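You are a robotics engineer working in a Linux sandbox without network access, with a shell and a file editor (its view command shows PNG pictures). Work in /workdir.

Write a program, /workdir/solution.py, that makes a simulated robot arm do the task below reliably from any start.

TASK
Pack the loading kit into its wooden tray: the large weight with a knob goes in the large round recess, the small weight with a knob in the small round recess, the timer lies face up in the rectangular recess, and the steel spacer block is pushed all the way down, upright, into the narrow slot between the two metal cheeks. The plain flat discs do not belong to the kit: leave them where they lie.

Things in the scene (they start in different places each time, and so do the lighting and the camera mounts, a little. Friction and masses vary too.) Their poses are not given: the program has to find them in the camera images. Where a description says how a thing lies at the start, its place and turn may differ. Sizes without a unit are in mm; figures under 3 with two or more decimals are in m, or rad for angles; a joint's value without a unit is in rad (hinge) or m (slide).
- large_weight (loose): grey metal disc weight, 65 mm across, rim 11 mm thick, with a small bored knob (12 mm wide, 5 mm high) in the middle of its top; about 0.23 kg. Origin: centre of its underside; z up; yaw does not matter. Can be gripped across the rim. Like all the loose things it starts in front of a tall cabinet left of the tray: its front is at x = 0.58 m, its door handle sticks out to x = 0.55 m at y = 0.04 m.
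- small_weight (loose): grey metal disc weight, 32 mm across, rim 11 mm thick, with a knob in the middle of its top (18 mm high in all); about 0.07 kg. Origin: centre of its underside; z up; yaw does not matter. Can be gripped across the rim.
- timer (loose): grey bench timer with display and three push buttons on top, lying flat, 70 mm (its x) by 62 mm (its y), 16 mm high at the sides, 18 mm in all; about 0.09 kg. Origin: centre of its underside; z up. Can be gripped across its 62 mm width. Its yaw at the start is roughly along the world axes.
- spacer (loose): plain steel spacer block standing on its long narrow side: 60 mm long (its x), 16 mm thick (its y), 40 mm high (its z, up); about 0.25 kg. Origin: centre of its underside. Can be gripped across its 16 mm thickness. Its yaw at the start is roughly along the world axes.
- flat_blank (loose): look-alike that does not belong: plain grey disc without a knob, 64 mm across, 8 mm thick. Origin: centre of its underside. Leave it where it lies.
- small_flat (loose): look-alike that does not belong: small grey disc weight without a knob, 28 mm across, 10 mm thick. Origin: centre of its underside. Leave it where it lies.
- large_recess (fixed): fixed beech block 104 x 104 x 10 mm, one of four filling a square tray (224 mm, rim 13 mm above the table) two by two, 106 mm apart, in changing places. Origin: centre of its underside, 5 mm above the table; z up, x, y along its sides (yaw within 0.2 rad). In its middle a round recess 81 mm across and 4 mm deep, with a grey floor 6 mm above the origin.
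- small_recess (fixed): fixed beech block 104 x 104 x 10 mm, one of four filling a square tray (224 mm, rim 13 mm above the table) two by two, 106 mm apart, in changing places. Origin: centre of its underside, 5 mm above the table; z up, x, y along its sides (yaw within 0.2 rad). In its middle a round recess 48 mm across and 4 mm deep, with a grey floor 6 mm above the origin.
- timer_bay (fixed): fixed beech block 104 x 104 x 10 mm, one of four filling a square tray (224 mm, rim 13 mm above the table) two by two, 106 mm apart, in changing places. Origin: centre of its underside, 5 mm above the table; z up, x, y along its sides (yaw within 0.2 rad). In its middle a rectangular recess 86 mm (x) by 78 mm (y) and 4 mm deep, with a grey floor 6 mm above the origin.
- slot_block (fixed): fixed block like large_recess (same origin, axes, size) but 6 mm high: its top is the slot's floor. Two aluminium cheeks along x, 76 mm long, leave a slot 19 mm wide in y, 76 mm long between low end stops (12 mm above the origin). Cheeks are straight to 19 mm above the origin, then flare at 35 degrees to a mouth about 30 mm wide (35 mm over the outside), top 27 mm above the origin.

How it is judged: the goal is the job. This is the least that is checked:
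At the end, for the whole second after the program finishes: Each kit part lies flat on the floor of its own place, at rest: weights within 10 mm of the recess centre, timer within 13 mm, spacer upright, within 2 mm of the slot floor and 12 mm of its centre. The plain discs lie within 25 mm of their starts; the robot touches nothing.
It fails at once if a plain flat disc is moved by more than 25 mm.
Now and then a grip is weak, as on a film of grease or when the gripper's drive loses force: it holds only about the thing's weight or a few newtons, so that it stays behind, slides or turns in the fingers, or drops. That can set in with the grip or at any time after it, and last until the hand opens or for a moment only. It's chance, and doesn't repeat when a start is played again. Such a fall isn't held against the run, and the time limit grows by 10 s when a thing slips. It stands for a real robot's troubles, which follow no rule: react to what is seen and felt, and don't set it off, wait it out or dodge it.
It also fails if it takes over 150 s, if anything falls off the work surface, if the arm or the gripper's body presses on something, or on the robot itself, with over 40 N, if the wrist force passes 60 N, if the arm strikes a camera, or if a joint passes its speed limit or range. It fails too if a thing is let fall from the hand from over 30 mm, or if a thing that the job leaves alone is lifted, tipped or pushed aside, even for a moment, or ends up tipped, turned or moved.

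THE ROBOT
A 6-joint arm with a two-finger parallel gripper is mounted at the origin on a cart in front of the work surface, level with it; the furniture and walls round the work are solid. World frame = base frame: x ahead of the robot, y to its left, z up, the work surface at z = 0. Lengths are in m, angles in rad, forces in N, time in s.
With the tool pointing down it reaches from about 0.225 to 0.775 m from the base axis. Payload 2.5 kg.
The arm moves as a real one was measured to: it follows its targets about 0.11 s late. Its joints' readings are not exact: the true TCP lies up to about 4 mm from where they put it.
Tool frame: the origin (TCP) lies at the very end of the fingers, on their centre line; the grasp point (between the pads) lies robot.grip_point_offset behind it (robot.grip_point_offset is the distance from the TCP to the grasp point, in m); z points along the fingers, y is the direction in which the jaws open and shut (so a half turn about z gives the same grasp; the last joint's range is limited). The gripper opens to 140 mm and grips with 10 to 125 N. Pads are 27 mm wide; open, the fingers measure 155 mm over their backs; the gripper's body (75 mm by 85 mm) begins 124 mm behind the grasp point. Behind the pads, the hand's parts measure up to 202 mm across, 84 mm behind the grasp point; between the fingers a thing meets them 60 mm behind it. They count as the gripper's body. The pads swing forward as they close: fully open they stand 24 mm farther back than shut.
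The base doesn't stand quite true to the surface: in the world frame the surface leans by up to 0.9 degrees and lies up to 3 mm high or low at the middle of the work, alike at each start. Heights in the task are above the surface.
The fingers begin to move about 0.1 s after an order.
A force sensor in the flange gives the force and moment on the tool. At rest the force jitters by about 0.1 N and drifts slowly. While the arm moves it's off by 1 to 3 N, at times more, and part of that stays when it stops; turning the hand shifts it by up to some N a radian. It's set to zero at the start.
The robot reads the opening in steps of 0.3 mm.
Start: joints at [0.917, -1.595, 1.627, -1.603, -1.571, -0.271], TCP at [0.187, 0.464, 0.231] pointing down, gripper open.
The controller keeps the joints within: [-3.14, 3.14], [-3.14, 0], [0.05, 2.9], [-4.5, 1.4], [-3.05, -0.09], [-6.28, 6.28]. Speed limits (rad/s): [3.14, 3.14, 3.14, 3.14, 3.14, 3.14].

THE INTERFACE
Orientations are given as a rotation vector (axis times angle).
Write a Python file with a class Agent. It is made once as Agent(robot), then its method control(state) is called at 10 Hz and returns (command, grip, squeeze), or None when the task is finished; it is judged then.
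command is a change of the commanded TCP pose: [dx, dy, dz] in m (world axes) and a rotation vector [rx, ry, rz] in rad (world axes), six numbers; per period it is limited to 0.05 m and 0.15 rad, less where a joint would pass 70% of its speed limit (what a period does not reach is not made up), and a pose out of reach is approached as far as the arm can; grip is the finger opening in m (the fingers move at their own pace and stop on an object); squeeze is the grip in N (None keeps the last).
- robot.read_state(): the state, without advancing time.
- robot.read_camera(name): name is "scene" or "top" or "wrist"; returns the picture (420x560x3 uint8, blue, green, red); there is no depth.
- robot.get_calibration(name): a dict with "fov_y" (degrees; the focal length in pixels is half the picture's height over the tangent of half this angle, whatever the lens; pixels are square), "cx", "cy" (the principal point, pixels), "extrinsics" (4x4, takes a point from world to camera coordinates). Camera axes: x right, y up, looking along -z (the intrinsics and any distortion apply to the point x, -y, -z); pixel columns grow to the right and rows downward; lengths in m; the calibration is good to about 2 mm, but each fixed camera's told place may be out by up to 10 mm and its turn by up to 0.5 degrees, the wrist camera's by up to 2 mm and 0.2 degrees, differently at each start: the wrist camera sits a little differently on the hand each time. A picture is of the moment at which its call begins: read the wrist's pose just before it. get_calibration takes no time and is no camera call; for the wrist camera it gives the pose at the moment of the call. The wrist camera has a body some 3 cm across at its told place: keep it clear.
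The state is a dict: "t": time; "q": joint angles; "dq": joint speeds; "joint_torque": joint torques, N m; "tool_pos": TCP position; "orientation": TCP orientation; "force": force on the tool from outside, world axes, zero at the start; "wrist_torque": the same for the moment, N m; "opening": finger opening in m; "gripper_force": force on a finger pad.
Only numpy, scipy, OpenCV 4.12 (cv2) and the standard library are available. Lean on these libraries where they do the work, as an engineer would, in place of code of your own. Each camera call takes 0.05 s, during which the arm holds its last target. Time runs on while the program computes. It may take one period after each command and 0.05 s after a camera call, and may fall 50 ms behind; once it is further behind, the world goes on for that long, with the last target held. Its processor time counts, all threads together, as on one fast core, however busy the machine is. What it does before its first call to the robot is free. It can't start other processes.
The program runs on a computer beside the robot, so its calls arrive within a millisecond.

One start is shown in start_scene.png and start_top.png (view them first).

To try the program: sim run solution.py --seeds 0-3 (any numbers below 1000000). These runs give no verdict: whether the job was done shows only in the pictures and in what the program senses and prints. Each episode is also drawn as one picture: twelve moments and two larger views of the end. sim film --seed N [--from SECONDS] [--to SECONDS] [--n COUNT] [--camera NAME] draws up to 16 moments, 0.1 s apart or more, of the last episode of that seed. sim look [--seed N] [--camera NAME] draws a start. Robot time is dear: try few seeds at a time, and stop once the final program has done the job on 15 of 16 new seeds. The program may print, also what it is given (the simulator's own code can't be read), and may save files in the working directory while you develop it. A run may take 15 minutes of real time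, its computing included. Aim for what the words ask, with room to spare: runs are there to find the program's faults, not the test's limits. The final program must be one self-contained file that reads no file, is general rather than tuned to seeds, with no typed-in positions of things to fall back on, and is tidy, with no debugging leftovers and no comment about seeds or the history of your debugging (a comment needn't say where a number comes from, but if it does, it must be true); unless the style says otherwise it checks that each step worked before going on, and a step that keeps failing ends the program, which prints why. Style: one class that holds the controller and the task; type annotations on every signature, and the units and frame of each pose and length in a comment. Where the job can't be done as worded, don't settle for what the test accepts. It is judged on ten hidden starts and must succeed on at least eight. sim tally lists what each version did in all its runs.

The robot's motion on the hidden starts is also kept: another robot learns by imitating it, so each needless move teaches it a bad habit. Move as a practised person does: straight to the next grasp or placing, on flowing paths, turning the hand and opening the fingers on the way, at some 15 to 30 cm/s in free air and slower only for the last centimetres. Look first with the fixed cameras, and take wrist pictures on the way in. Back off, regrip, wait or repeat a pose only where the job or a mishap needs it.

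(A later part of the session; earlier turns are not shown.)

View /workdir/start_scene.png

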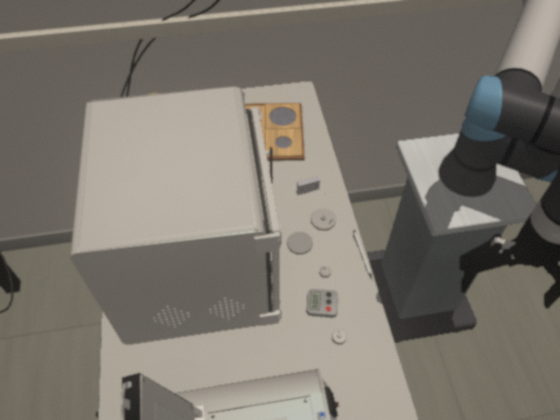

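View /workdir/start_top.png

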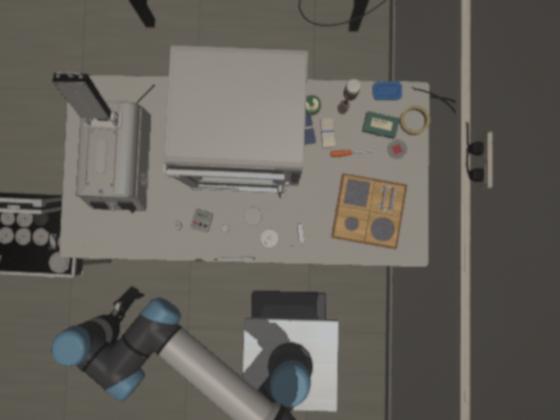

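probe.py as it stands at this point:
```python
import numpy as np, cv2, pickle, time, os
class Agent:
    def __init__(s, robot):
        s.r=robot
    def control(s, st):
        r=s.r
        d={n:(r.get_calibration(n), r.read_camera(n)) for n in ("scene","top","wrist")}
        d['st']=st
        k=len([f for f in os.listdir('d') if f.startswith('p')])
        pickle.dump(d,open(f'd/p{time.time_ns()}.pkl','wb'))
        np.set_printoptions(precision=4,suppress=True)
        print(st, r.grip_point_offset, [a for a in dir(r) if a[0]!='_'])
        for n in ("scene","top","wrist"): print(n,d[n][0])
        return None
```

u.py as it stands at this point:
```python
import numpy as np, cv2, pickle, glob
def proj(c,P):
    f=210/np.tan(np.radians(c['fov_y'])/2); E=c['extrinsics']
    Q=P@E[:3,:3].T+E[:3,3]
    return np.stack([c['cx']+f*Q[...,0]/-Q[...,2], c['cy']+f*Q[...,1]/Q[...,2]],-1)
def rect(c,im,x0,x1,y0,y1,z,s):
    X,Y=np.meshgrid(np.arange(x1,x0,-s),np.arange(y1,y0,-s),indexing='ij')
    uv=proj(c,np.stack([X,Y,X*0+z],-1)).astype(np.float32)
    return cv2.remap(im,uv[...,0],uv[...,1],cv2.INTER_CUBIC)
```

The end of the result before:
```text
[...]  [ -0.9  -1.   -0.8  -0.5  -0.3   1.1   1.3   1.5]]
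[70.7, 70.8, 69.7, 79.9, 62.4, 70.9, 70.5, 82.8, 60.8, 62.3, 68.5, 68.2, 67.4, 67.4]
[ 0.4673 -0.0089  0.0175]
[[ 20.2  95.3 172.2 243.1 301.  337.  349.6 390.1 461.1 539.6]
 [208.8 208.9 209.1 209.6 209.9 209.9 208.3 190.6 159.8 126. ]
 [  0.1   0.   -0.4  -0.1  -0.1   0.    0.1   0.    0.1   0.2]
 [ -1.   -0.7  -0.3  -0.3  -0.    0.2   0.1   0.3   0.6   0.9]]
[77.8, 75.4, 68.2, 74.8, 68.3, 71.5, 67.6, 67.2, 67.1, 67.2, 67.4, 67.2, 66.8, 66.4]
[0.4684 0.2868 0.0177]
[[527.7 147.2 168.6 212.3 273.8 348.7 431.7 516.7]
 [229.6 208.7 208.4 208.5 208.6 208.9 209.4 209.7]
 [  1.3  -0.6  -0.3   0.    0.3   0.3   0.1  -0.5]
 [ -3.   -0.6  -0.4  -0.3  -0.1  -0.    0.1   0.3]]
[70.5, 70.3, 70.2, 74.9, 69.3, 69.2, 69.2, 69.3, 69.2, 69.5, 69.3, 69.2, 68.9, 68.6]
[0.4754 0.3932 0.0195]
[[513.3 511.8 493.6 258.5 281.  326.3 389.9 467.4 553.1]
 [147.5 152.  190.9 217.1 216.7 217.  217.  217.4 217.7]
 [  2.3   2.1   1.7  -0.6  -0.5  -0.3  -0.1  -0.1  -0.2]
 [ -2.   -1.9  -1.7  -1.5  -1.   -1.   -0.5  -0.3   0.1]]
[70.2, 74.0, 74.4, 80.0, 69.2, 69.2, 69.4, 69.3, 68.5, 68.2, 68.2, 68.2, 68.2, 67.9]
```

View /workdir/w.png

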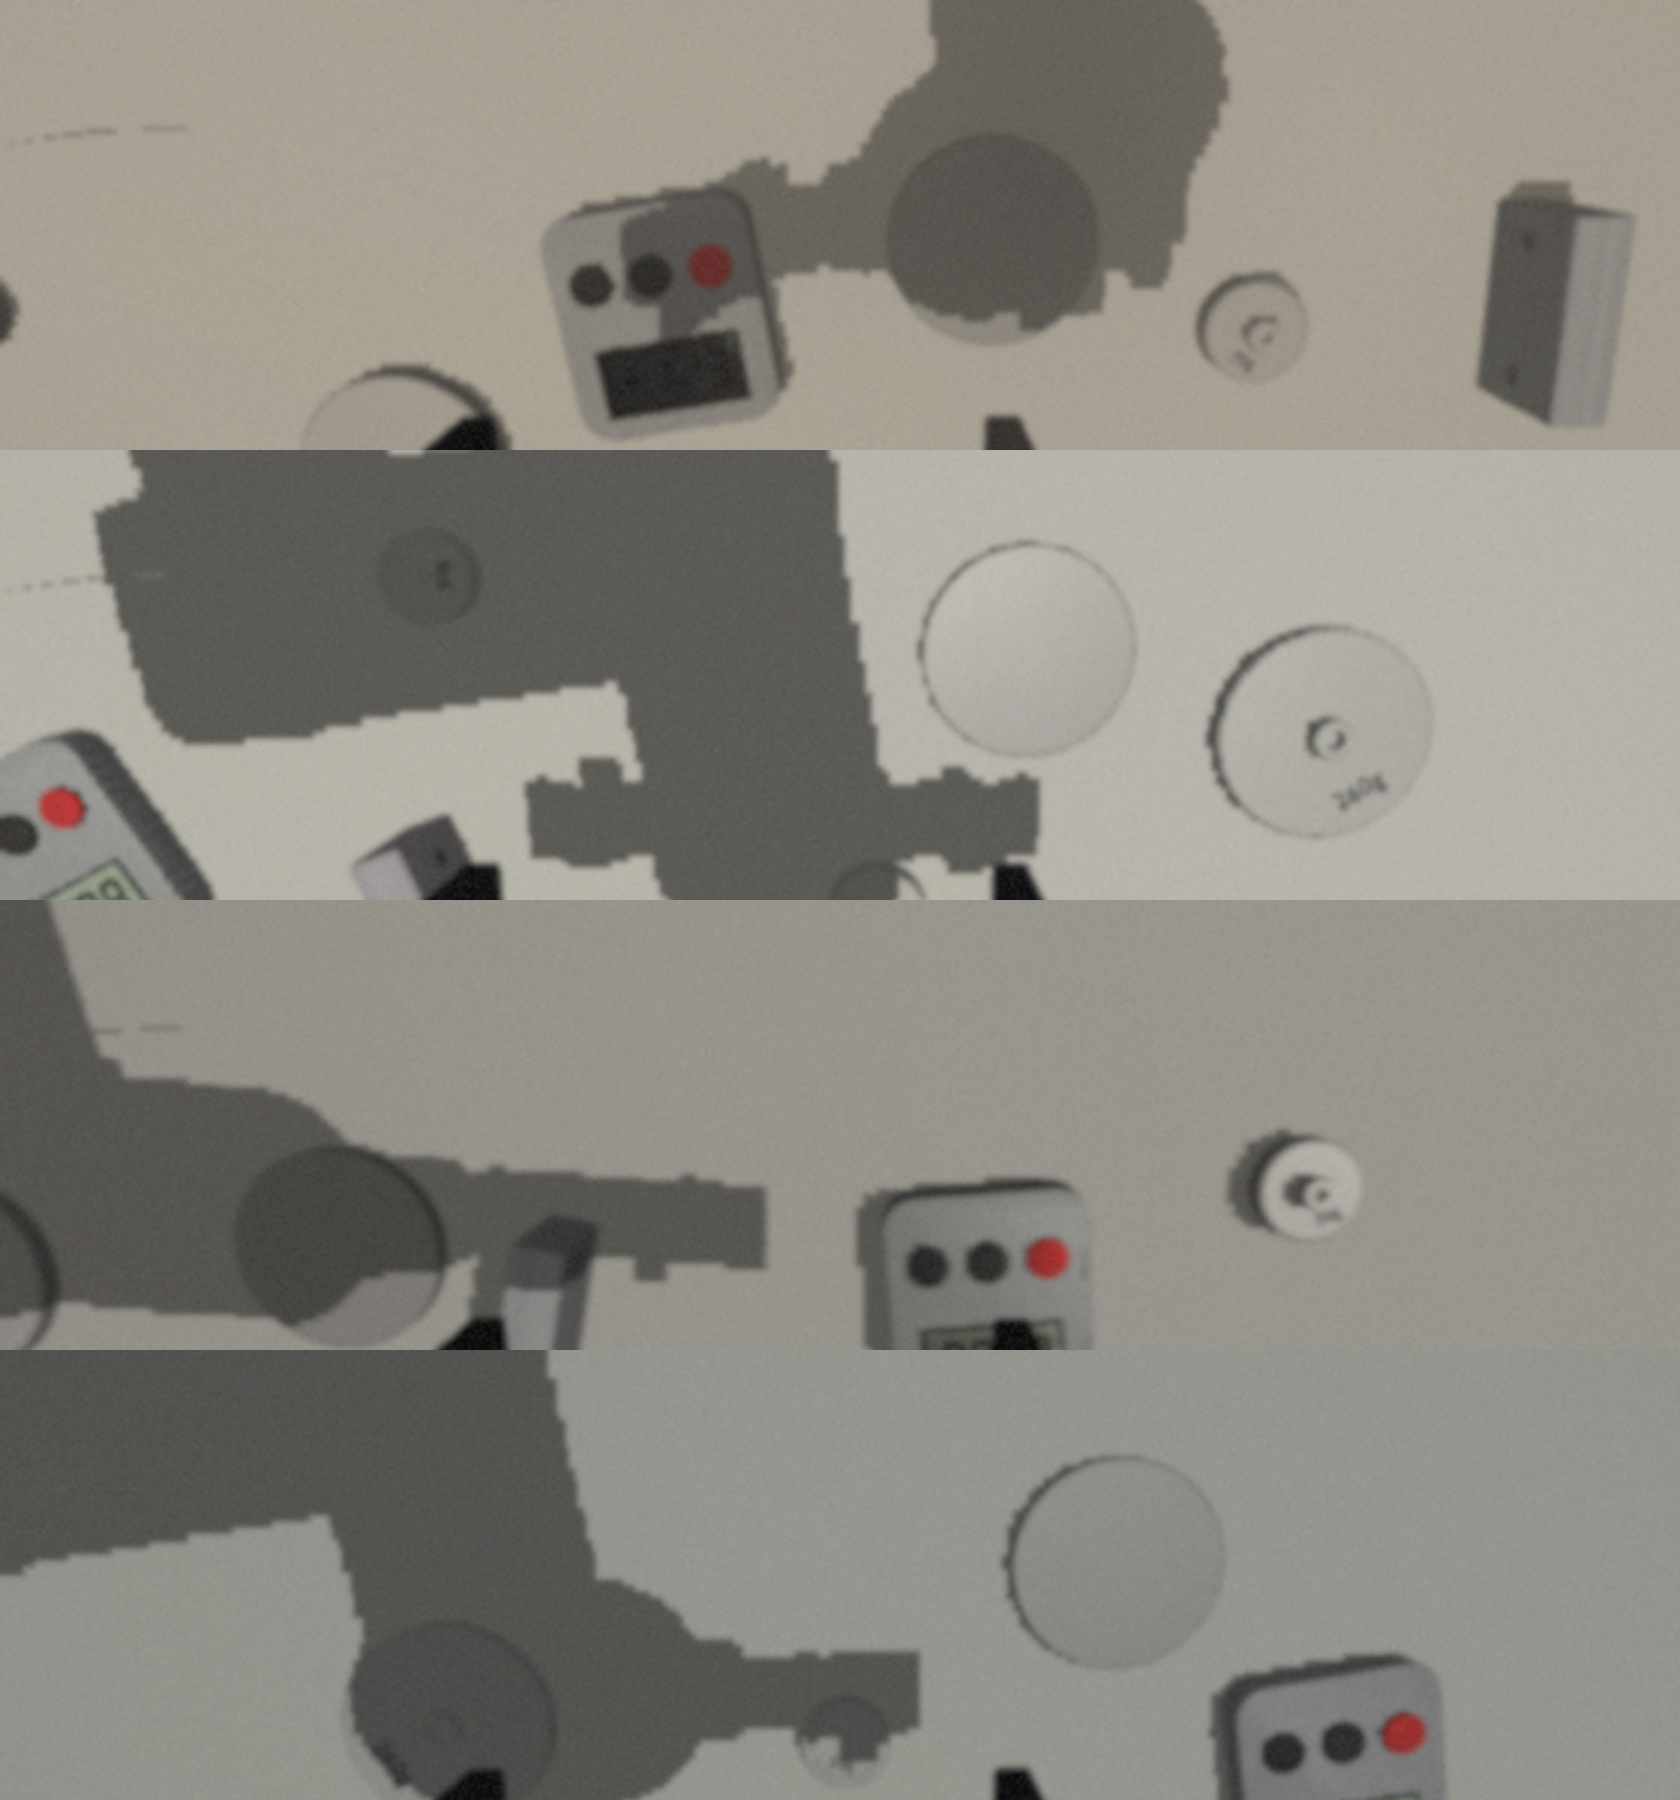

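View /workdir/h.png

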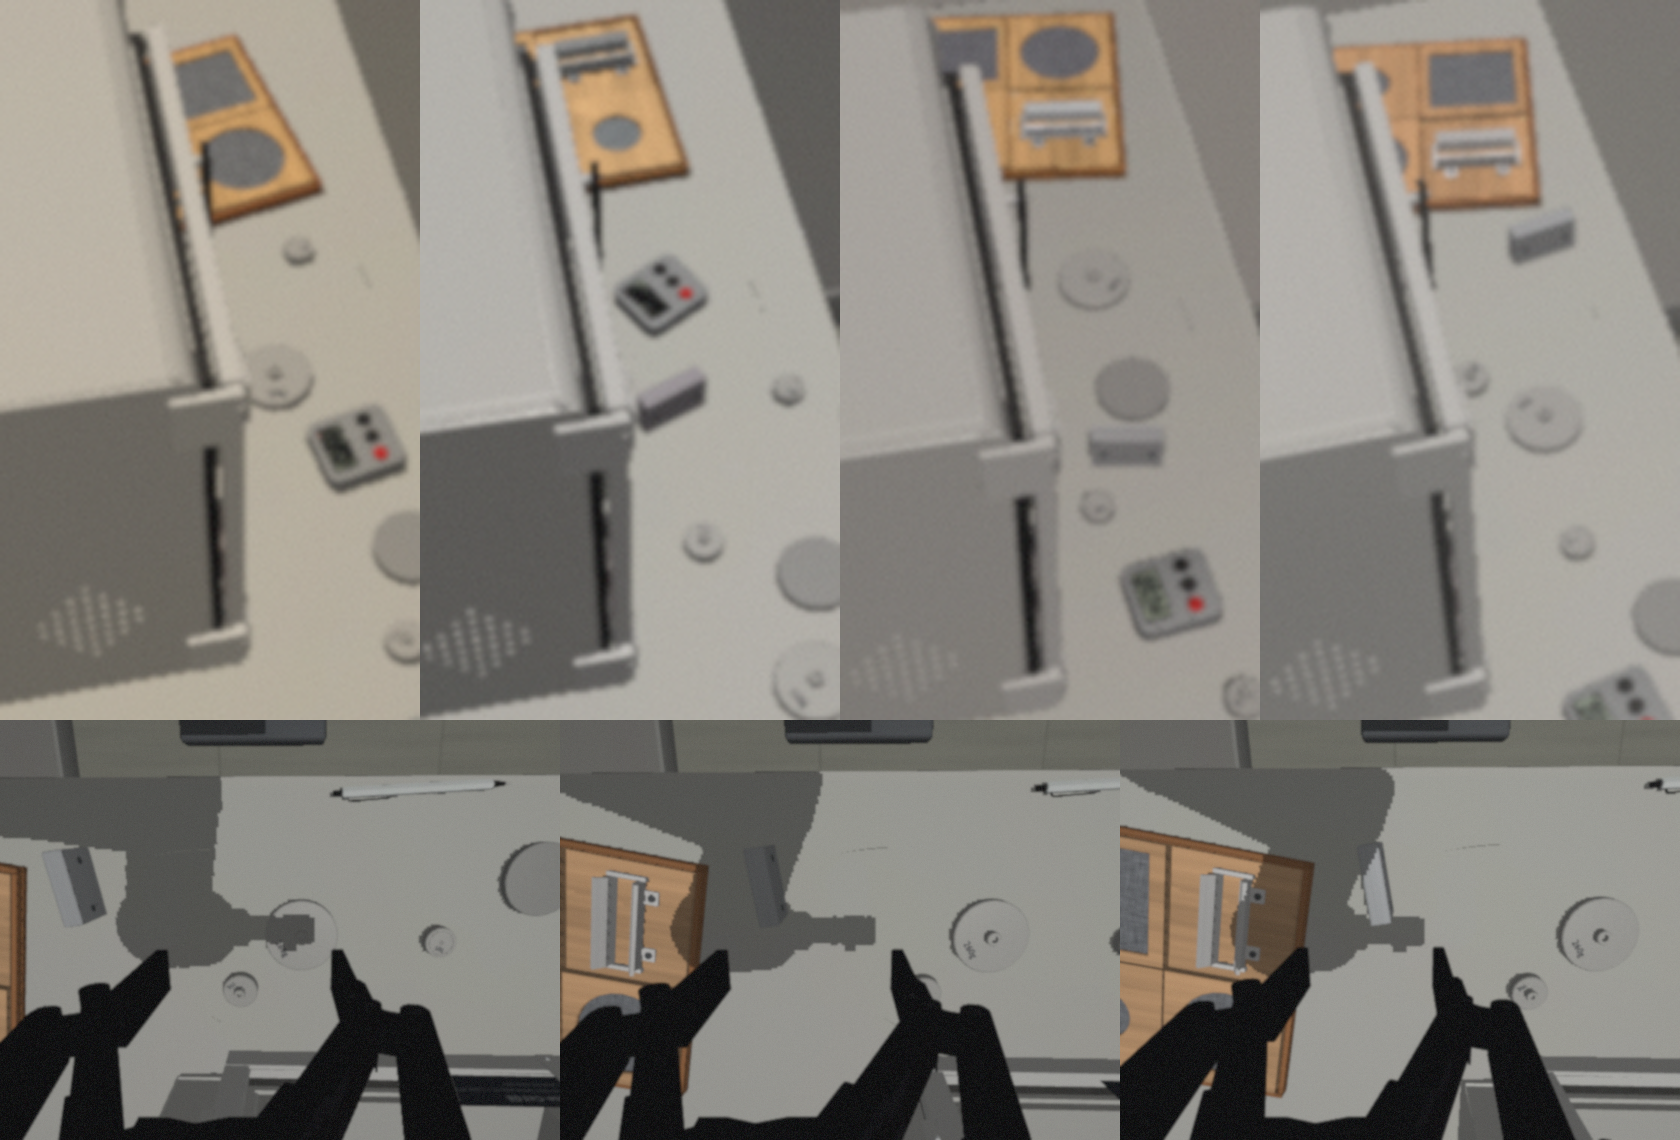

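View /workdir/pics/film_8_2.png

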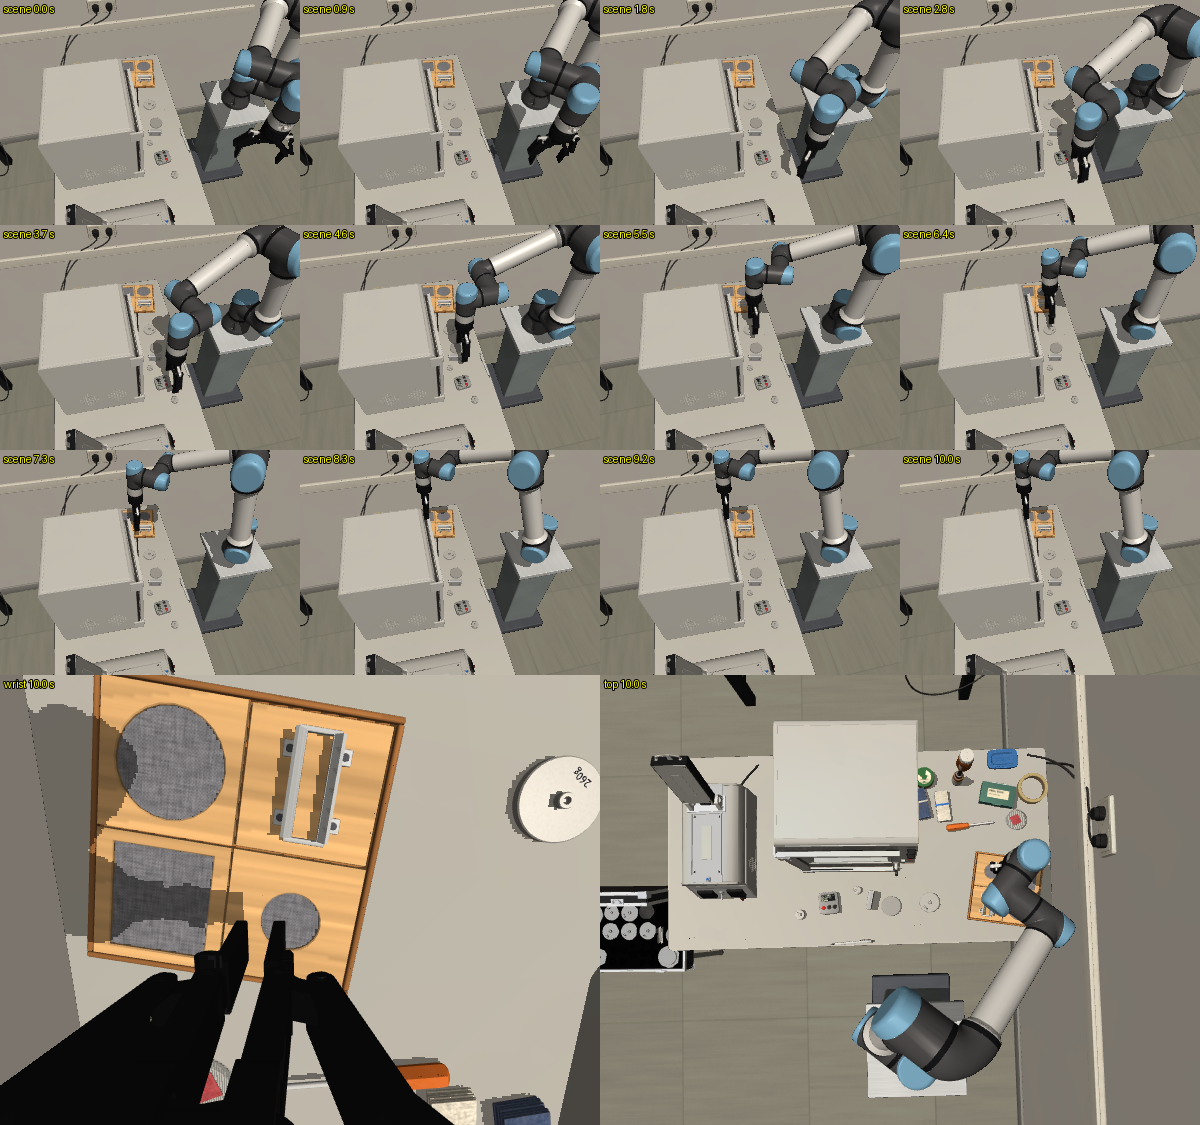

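```bash
cd /workdir; cat > probe.py <<'E'
import pickle
class Agent:
    def __init__(s, robot): s.r=robot
    def control(s, st):
        r=s.r
        fr=[(n,st,r.get_calibration(n), r.read_camera(n)) for n in ("top","top","scene","scene","wrist")]
        pickle.dump((fr,[]),open('d/q_%.4f.pkl'%fr[0][2]['extrinsics'][1,3],'wb'));print('%.4f'%fr[0][2]['extrinsics'][1,3])
E
sim run probe.py --seeds 4-19 | grep -v -e peaks -e printed | paste - -; python3 -c "
from u import *
o=[]
for f in sorted(glob.glob('d/q_*')):
  fr,log=pickle.load(open(f,'rb'))
  im=rect(*fr[0][2:],.32,.68,-.5,.55,.01,.0014); cv2.putText(im,f,(0,20),0,.6,(0,0,255));o.append(im)
cv2.imwrite('top.png',np.hstack([np.vstack(o[:8]),np.vstack(o[8:])]))
o=[]
for f in sorted(glob.glob('d/s_*')):
  fr,log=pickle.load(open(f,'rb'))
  print((fr[0][3].astype(float)-fr[1][3])[200:250,170:320].std((0,1))/1.41,(fr[0][3].astype(float)-fr[1][3])[200:250,170:320].mean(2).std()/1.41)
  a=cv2.GaussianBlur(fr[16][3].astype(np.float32),(0,0),1)
  ch=np.log(a[...,2]+5)-np.log(a[...,0]+5); ch=128+(ch-np.median(ch))*1000
  g=a.mean(2); m=np.hypot(cv2.Sobel(g,-1,1,0),cv2.Sobel(g,-1,0,1))/8
  o.append(np.hstack([g,ch,m*100])[50:330])
cv2.imwrite('w.png',np.vstack(o).clip(0,255).astype(np.uint8))
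"
```

View /workdir/top.png

View /workdir/w.png

```text
seed 4: ran (1.55 s)	    -0.5053
seed 5: ran (1.55 s)	    -0.4931
seed 6: ran (1.55 s)	    -0.4849
seed 7: ran (1.55 s)	    -0.4839
seed 8: ran (1.55 s)	    -0.4973
seed 9: ran (1.55 s)	    -0.5006
seed 10: ran (1.55 s)	    -0.4854
seed 11: ran (1.55 s)	    -0.5019
seed 12: ran (1.55 s)	    -0.4956
seed 13: ran (1.55 s)	    -0.4862
seed 14: ran (1.55 s)	    -0.5052
seed 15: ran (1.55 s)	    -0.4896
seed 16: ran (1.55 s)	    -0.4805
seed 17: ran (1.55 s)	    -0.4692
seed 18: ran (1.55 s)	    -0.4967
seed 19: ran (1.55 s)	    -0.5014
16 run	
[0.49345623 0.48432968 0.48398064] 0.3974754997527714
[0.50536292 0.4877809  0.51017735] 0.4104671599520296
[0.49905055 0.49540933 0.48518666] 0.39942542538744763
[0.4839206  0.51566366 0.4976528 ] 0.40505368164814115
```

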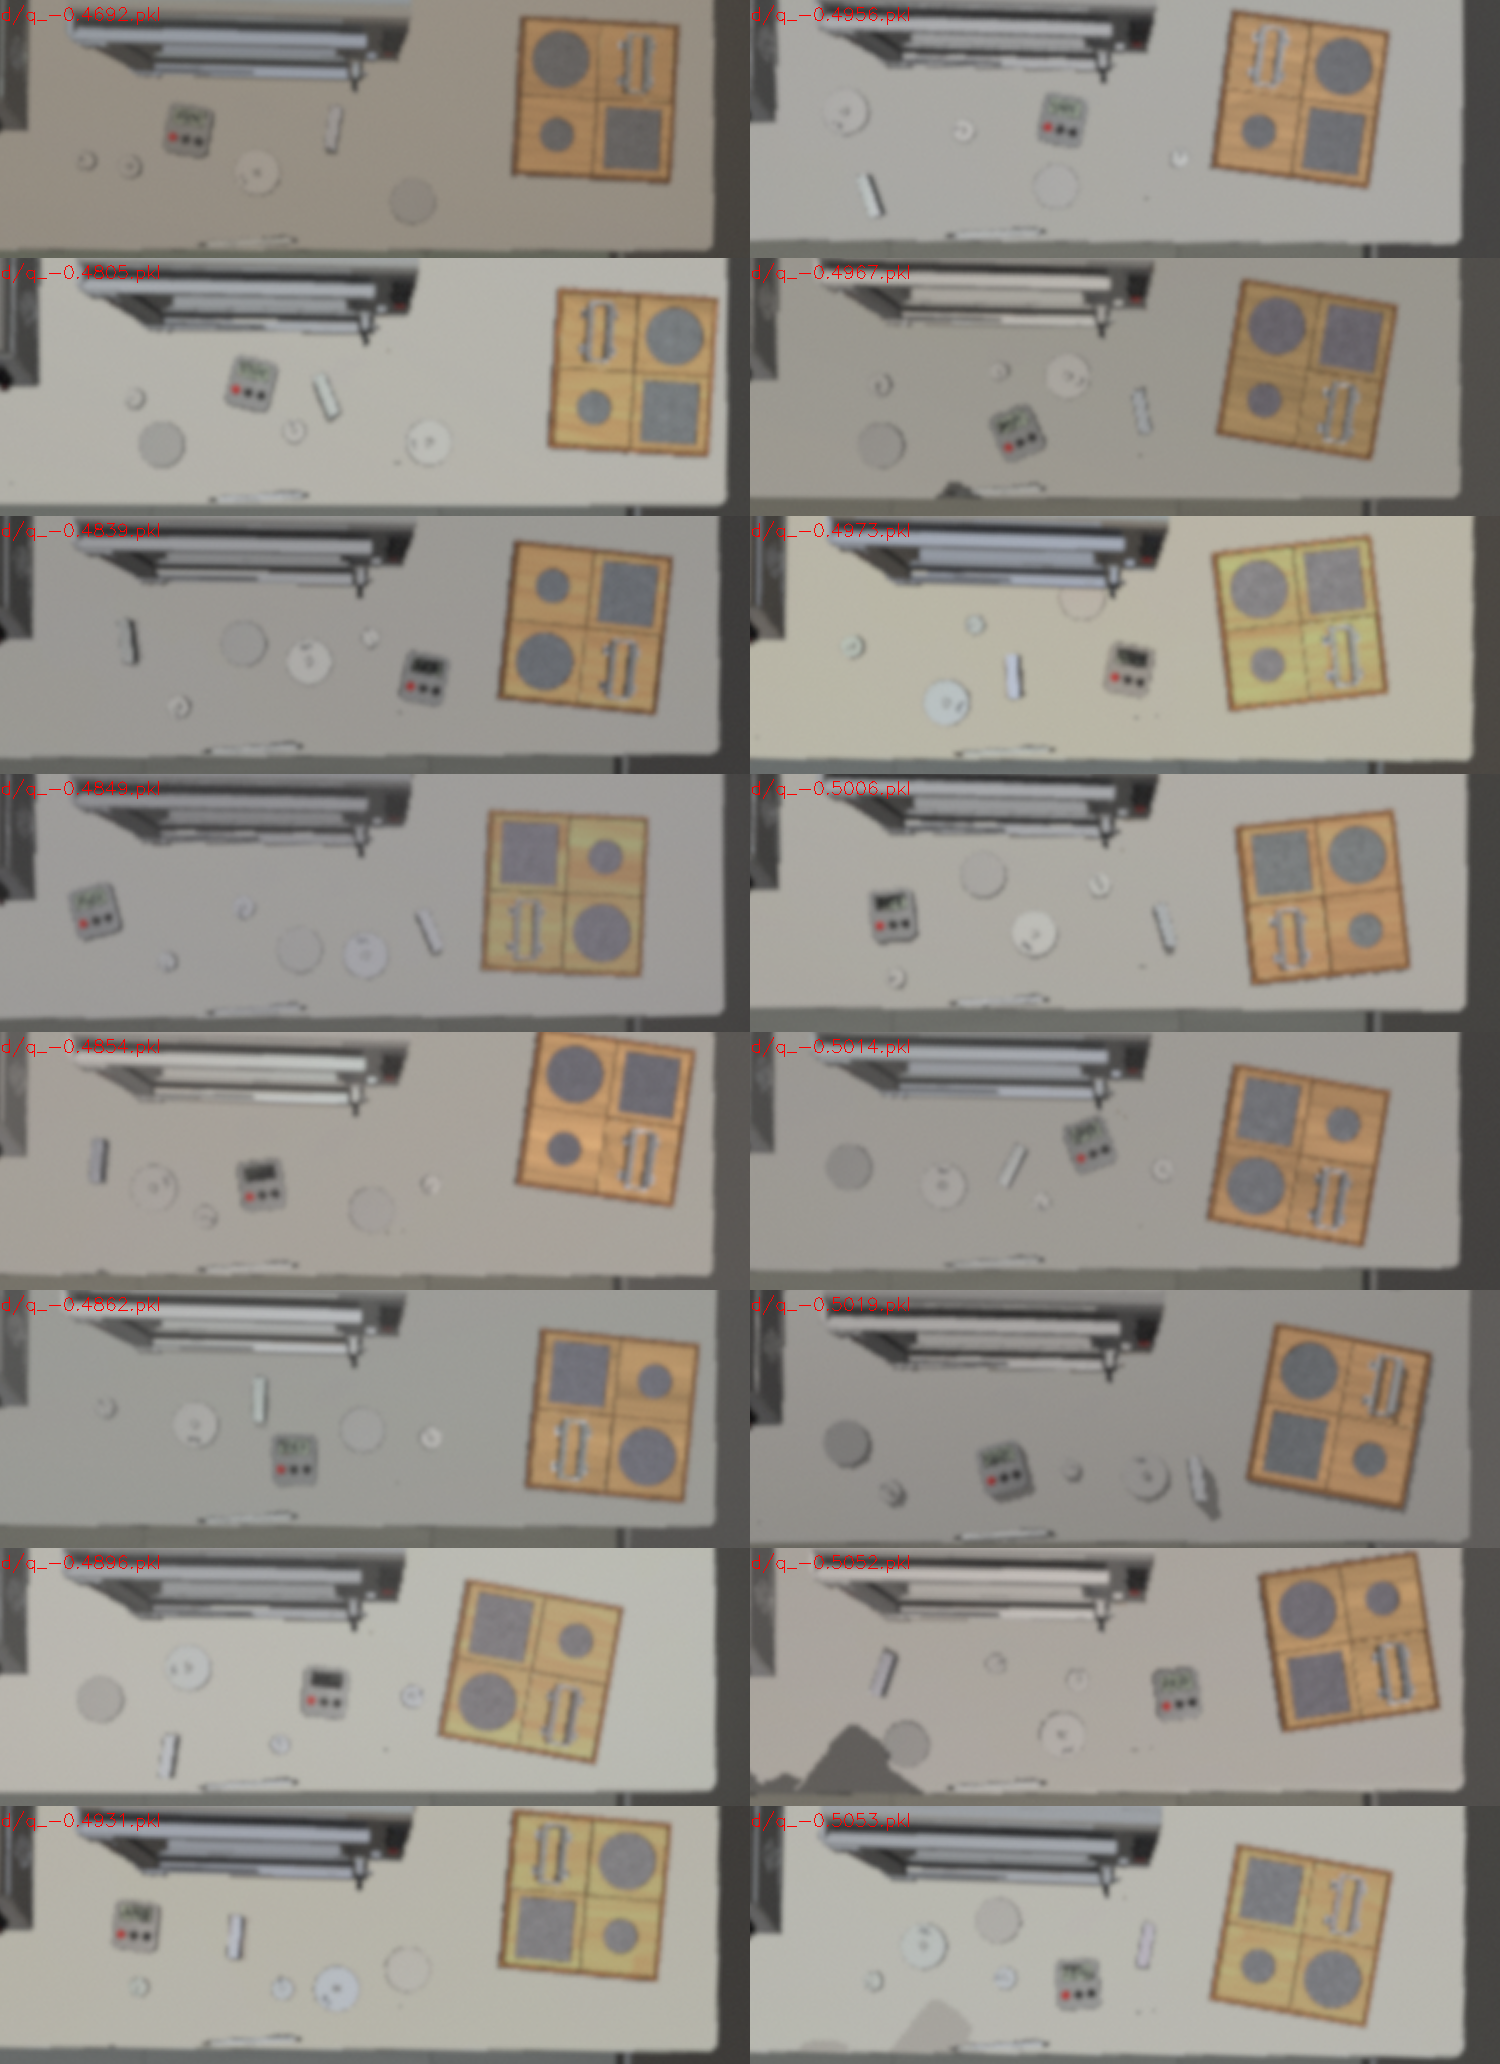

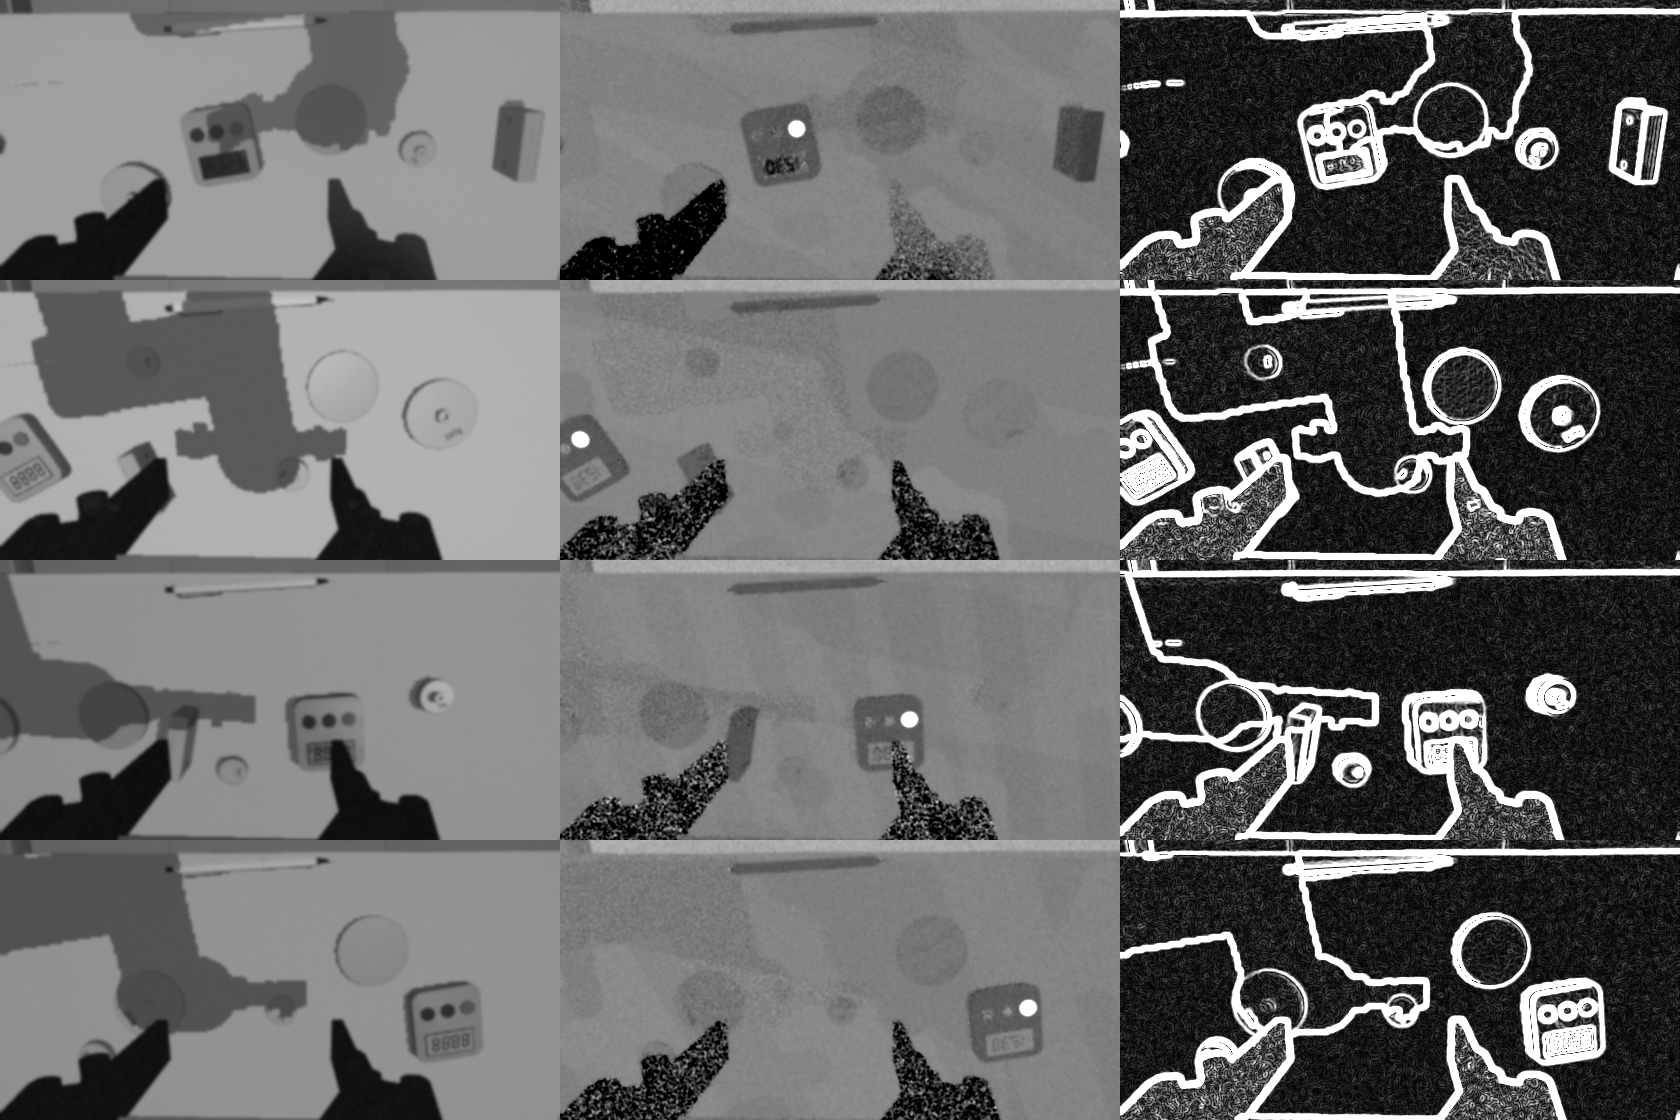

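```bash
cd /workdir; cat > a2.py <<'E'
from u import *
from scipy.spatial.transform import Rotation as R
np.set_printoptions(precision=4,suppress=True,linewidth=160)
F=[pickle.load(open(f,'rb'))[0] for f in sorted(glob.glob('d/s_*'))]
print(sorted(glob.glob('d/s_*')))
def loc(fr,x,y,z,yaw,half,n=560):
    a=np.linspace(half,-half,n);X,Y=np.meshgrid(a,a,indexing='ij');c,s=np.cos(yaw),np.sin(yaw)
    uv=proj(fr[2],np.stack([x+c*X-s*Y,y+s*X+c*Y,X*0+z],-1)).astype(np.float32)
    im=cv2.remap(fr[3],uv[...,0],uv[...,1],cv2.INTER_CUBIC)
    for i in np.arange(-.2,.2,.01):
      for j in np.arange(-.2,.2,.01): cv2.circle(im,(int(n/2+i/half*n/2),int(n/2+j/half*n/2)),1,(255,0,0),-1)
    return im
o=[loc(F[2][17],.4835,.266,.016,.06,.05),loc(F[2][14],.448,.36,.018,0,.05),loc(F[2][28],.468,-.25,.032,-.16,.07)]
p=[cv2.resize(F[i][4][3][215:295,a:a+80],None,fx=7,fy=7,interpolation=cv2.INTER_CUBIC) for i,a in ((0,70),(0,345))]+[cv2.resize(F[1][28][3][205:285,210:290],None,fx=7,fy=7,interpolation=cv2.INTER_CUBIC)]
cv2.imwrite('w.png',np.vstack([np.hstack(o),np.hstack(p),np.hstack([F[1][i][3] for i in (9,12,15)])]))
for f in F:
  st,c=f[4][1:3];M=R.from_rotvec(st['orientation']).as_matrix()
  print(proj(c,st['tool_pos']+np.array([[x,y,-.0235] for x in(.0135,-.0135) for y in (-.0775,-.07,.07,.0775)])@M.T).T)
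E
python3 a2.py
```

View /workdir/w.png

```text
['d/s_-0.4684.pkl', 'd/s_-0.4847.pkl', 'd/s_-0.4920.pkl', 'd/s_-0.5070.pkl']
[[111.6364 124.6018 366.6081 379.5719 116.9853 129.5604 364.2818 376.8554]
 [230.5848 230.5832 230.555  230.5535 273.7089 273.7073 273.6776 273.676 ]]
[[111.6341 124.5995 366.6056 379.5695 116.9831 129.5581 364.2794 376.8531]
 [230.585  230.5835 230.5553 230.5538 273.7092 273.7076 273.6778 273.6762]]
[[111.6321 124.5974 366.6027 379.5665 116.9811 129.5561 364.2766 376.8502]
 [230.5848 230.5833 230.5551 230.5536 273.7088 273.7072 273.6774 273.6759]]
[[111.6466 124.612  366.6174 379.5812 116.9952 129.5702 364.2909 376.8645]
 [230.5843 230.5828 230.5546 230.5531 273.7083 273.7067 273.677  273.6754]]
```

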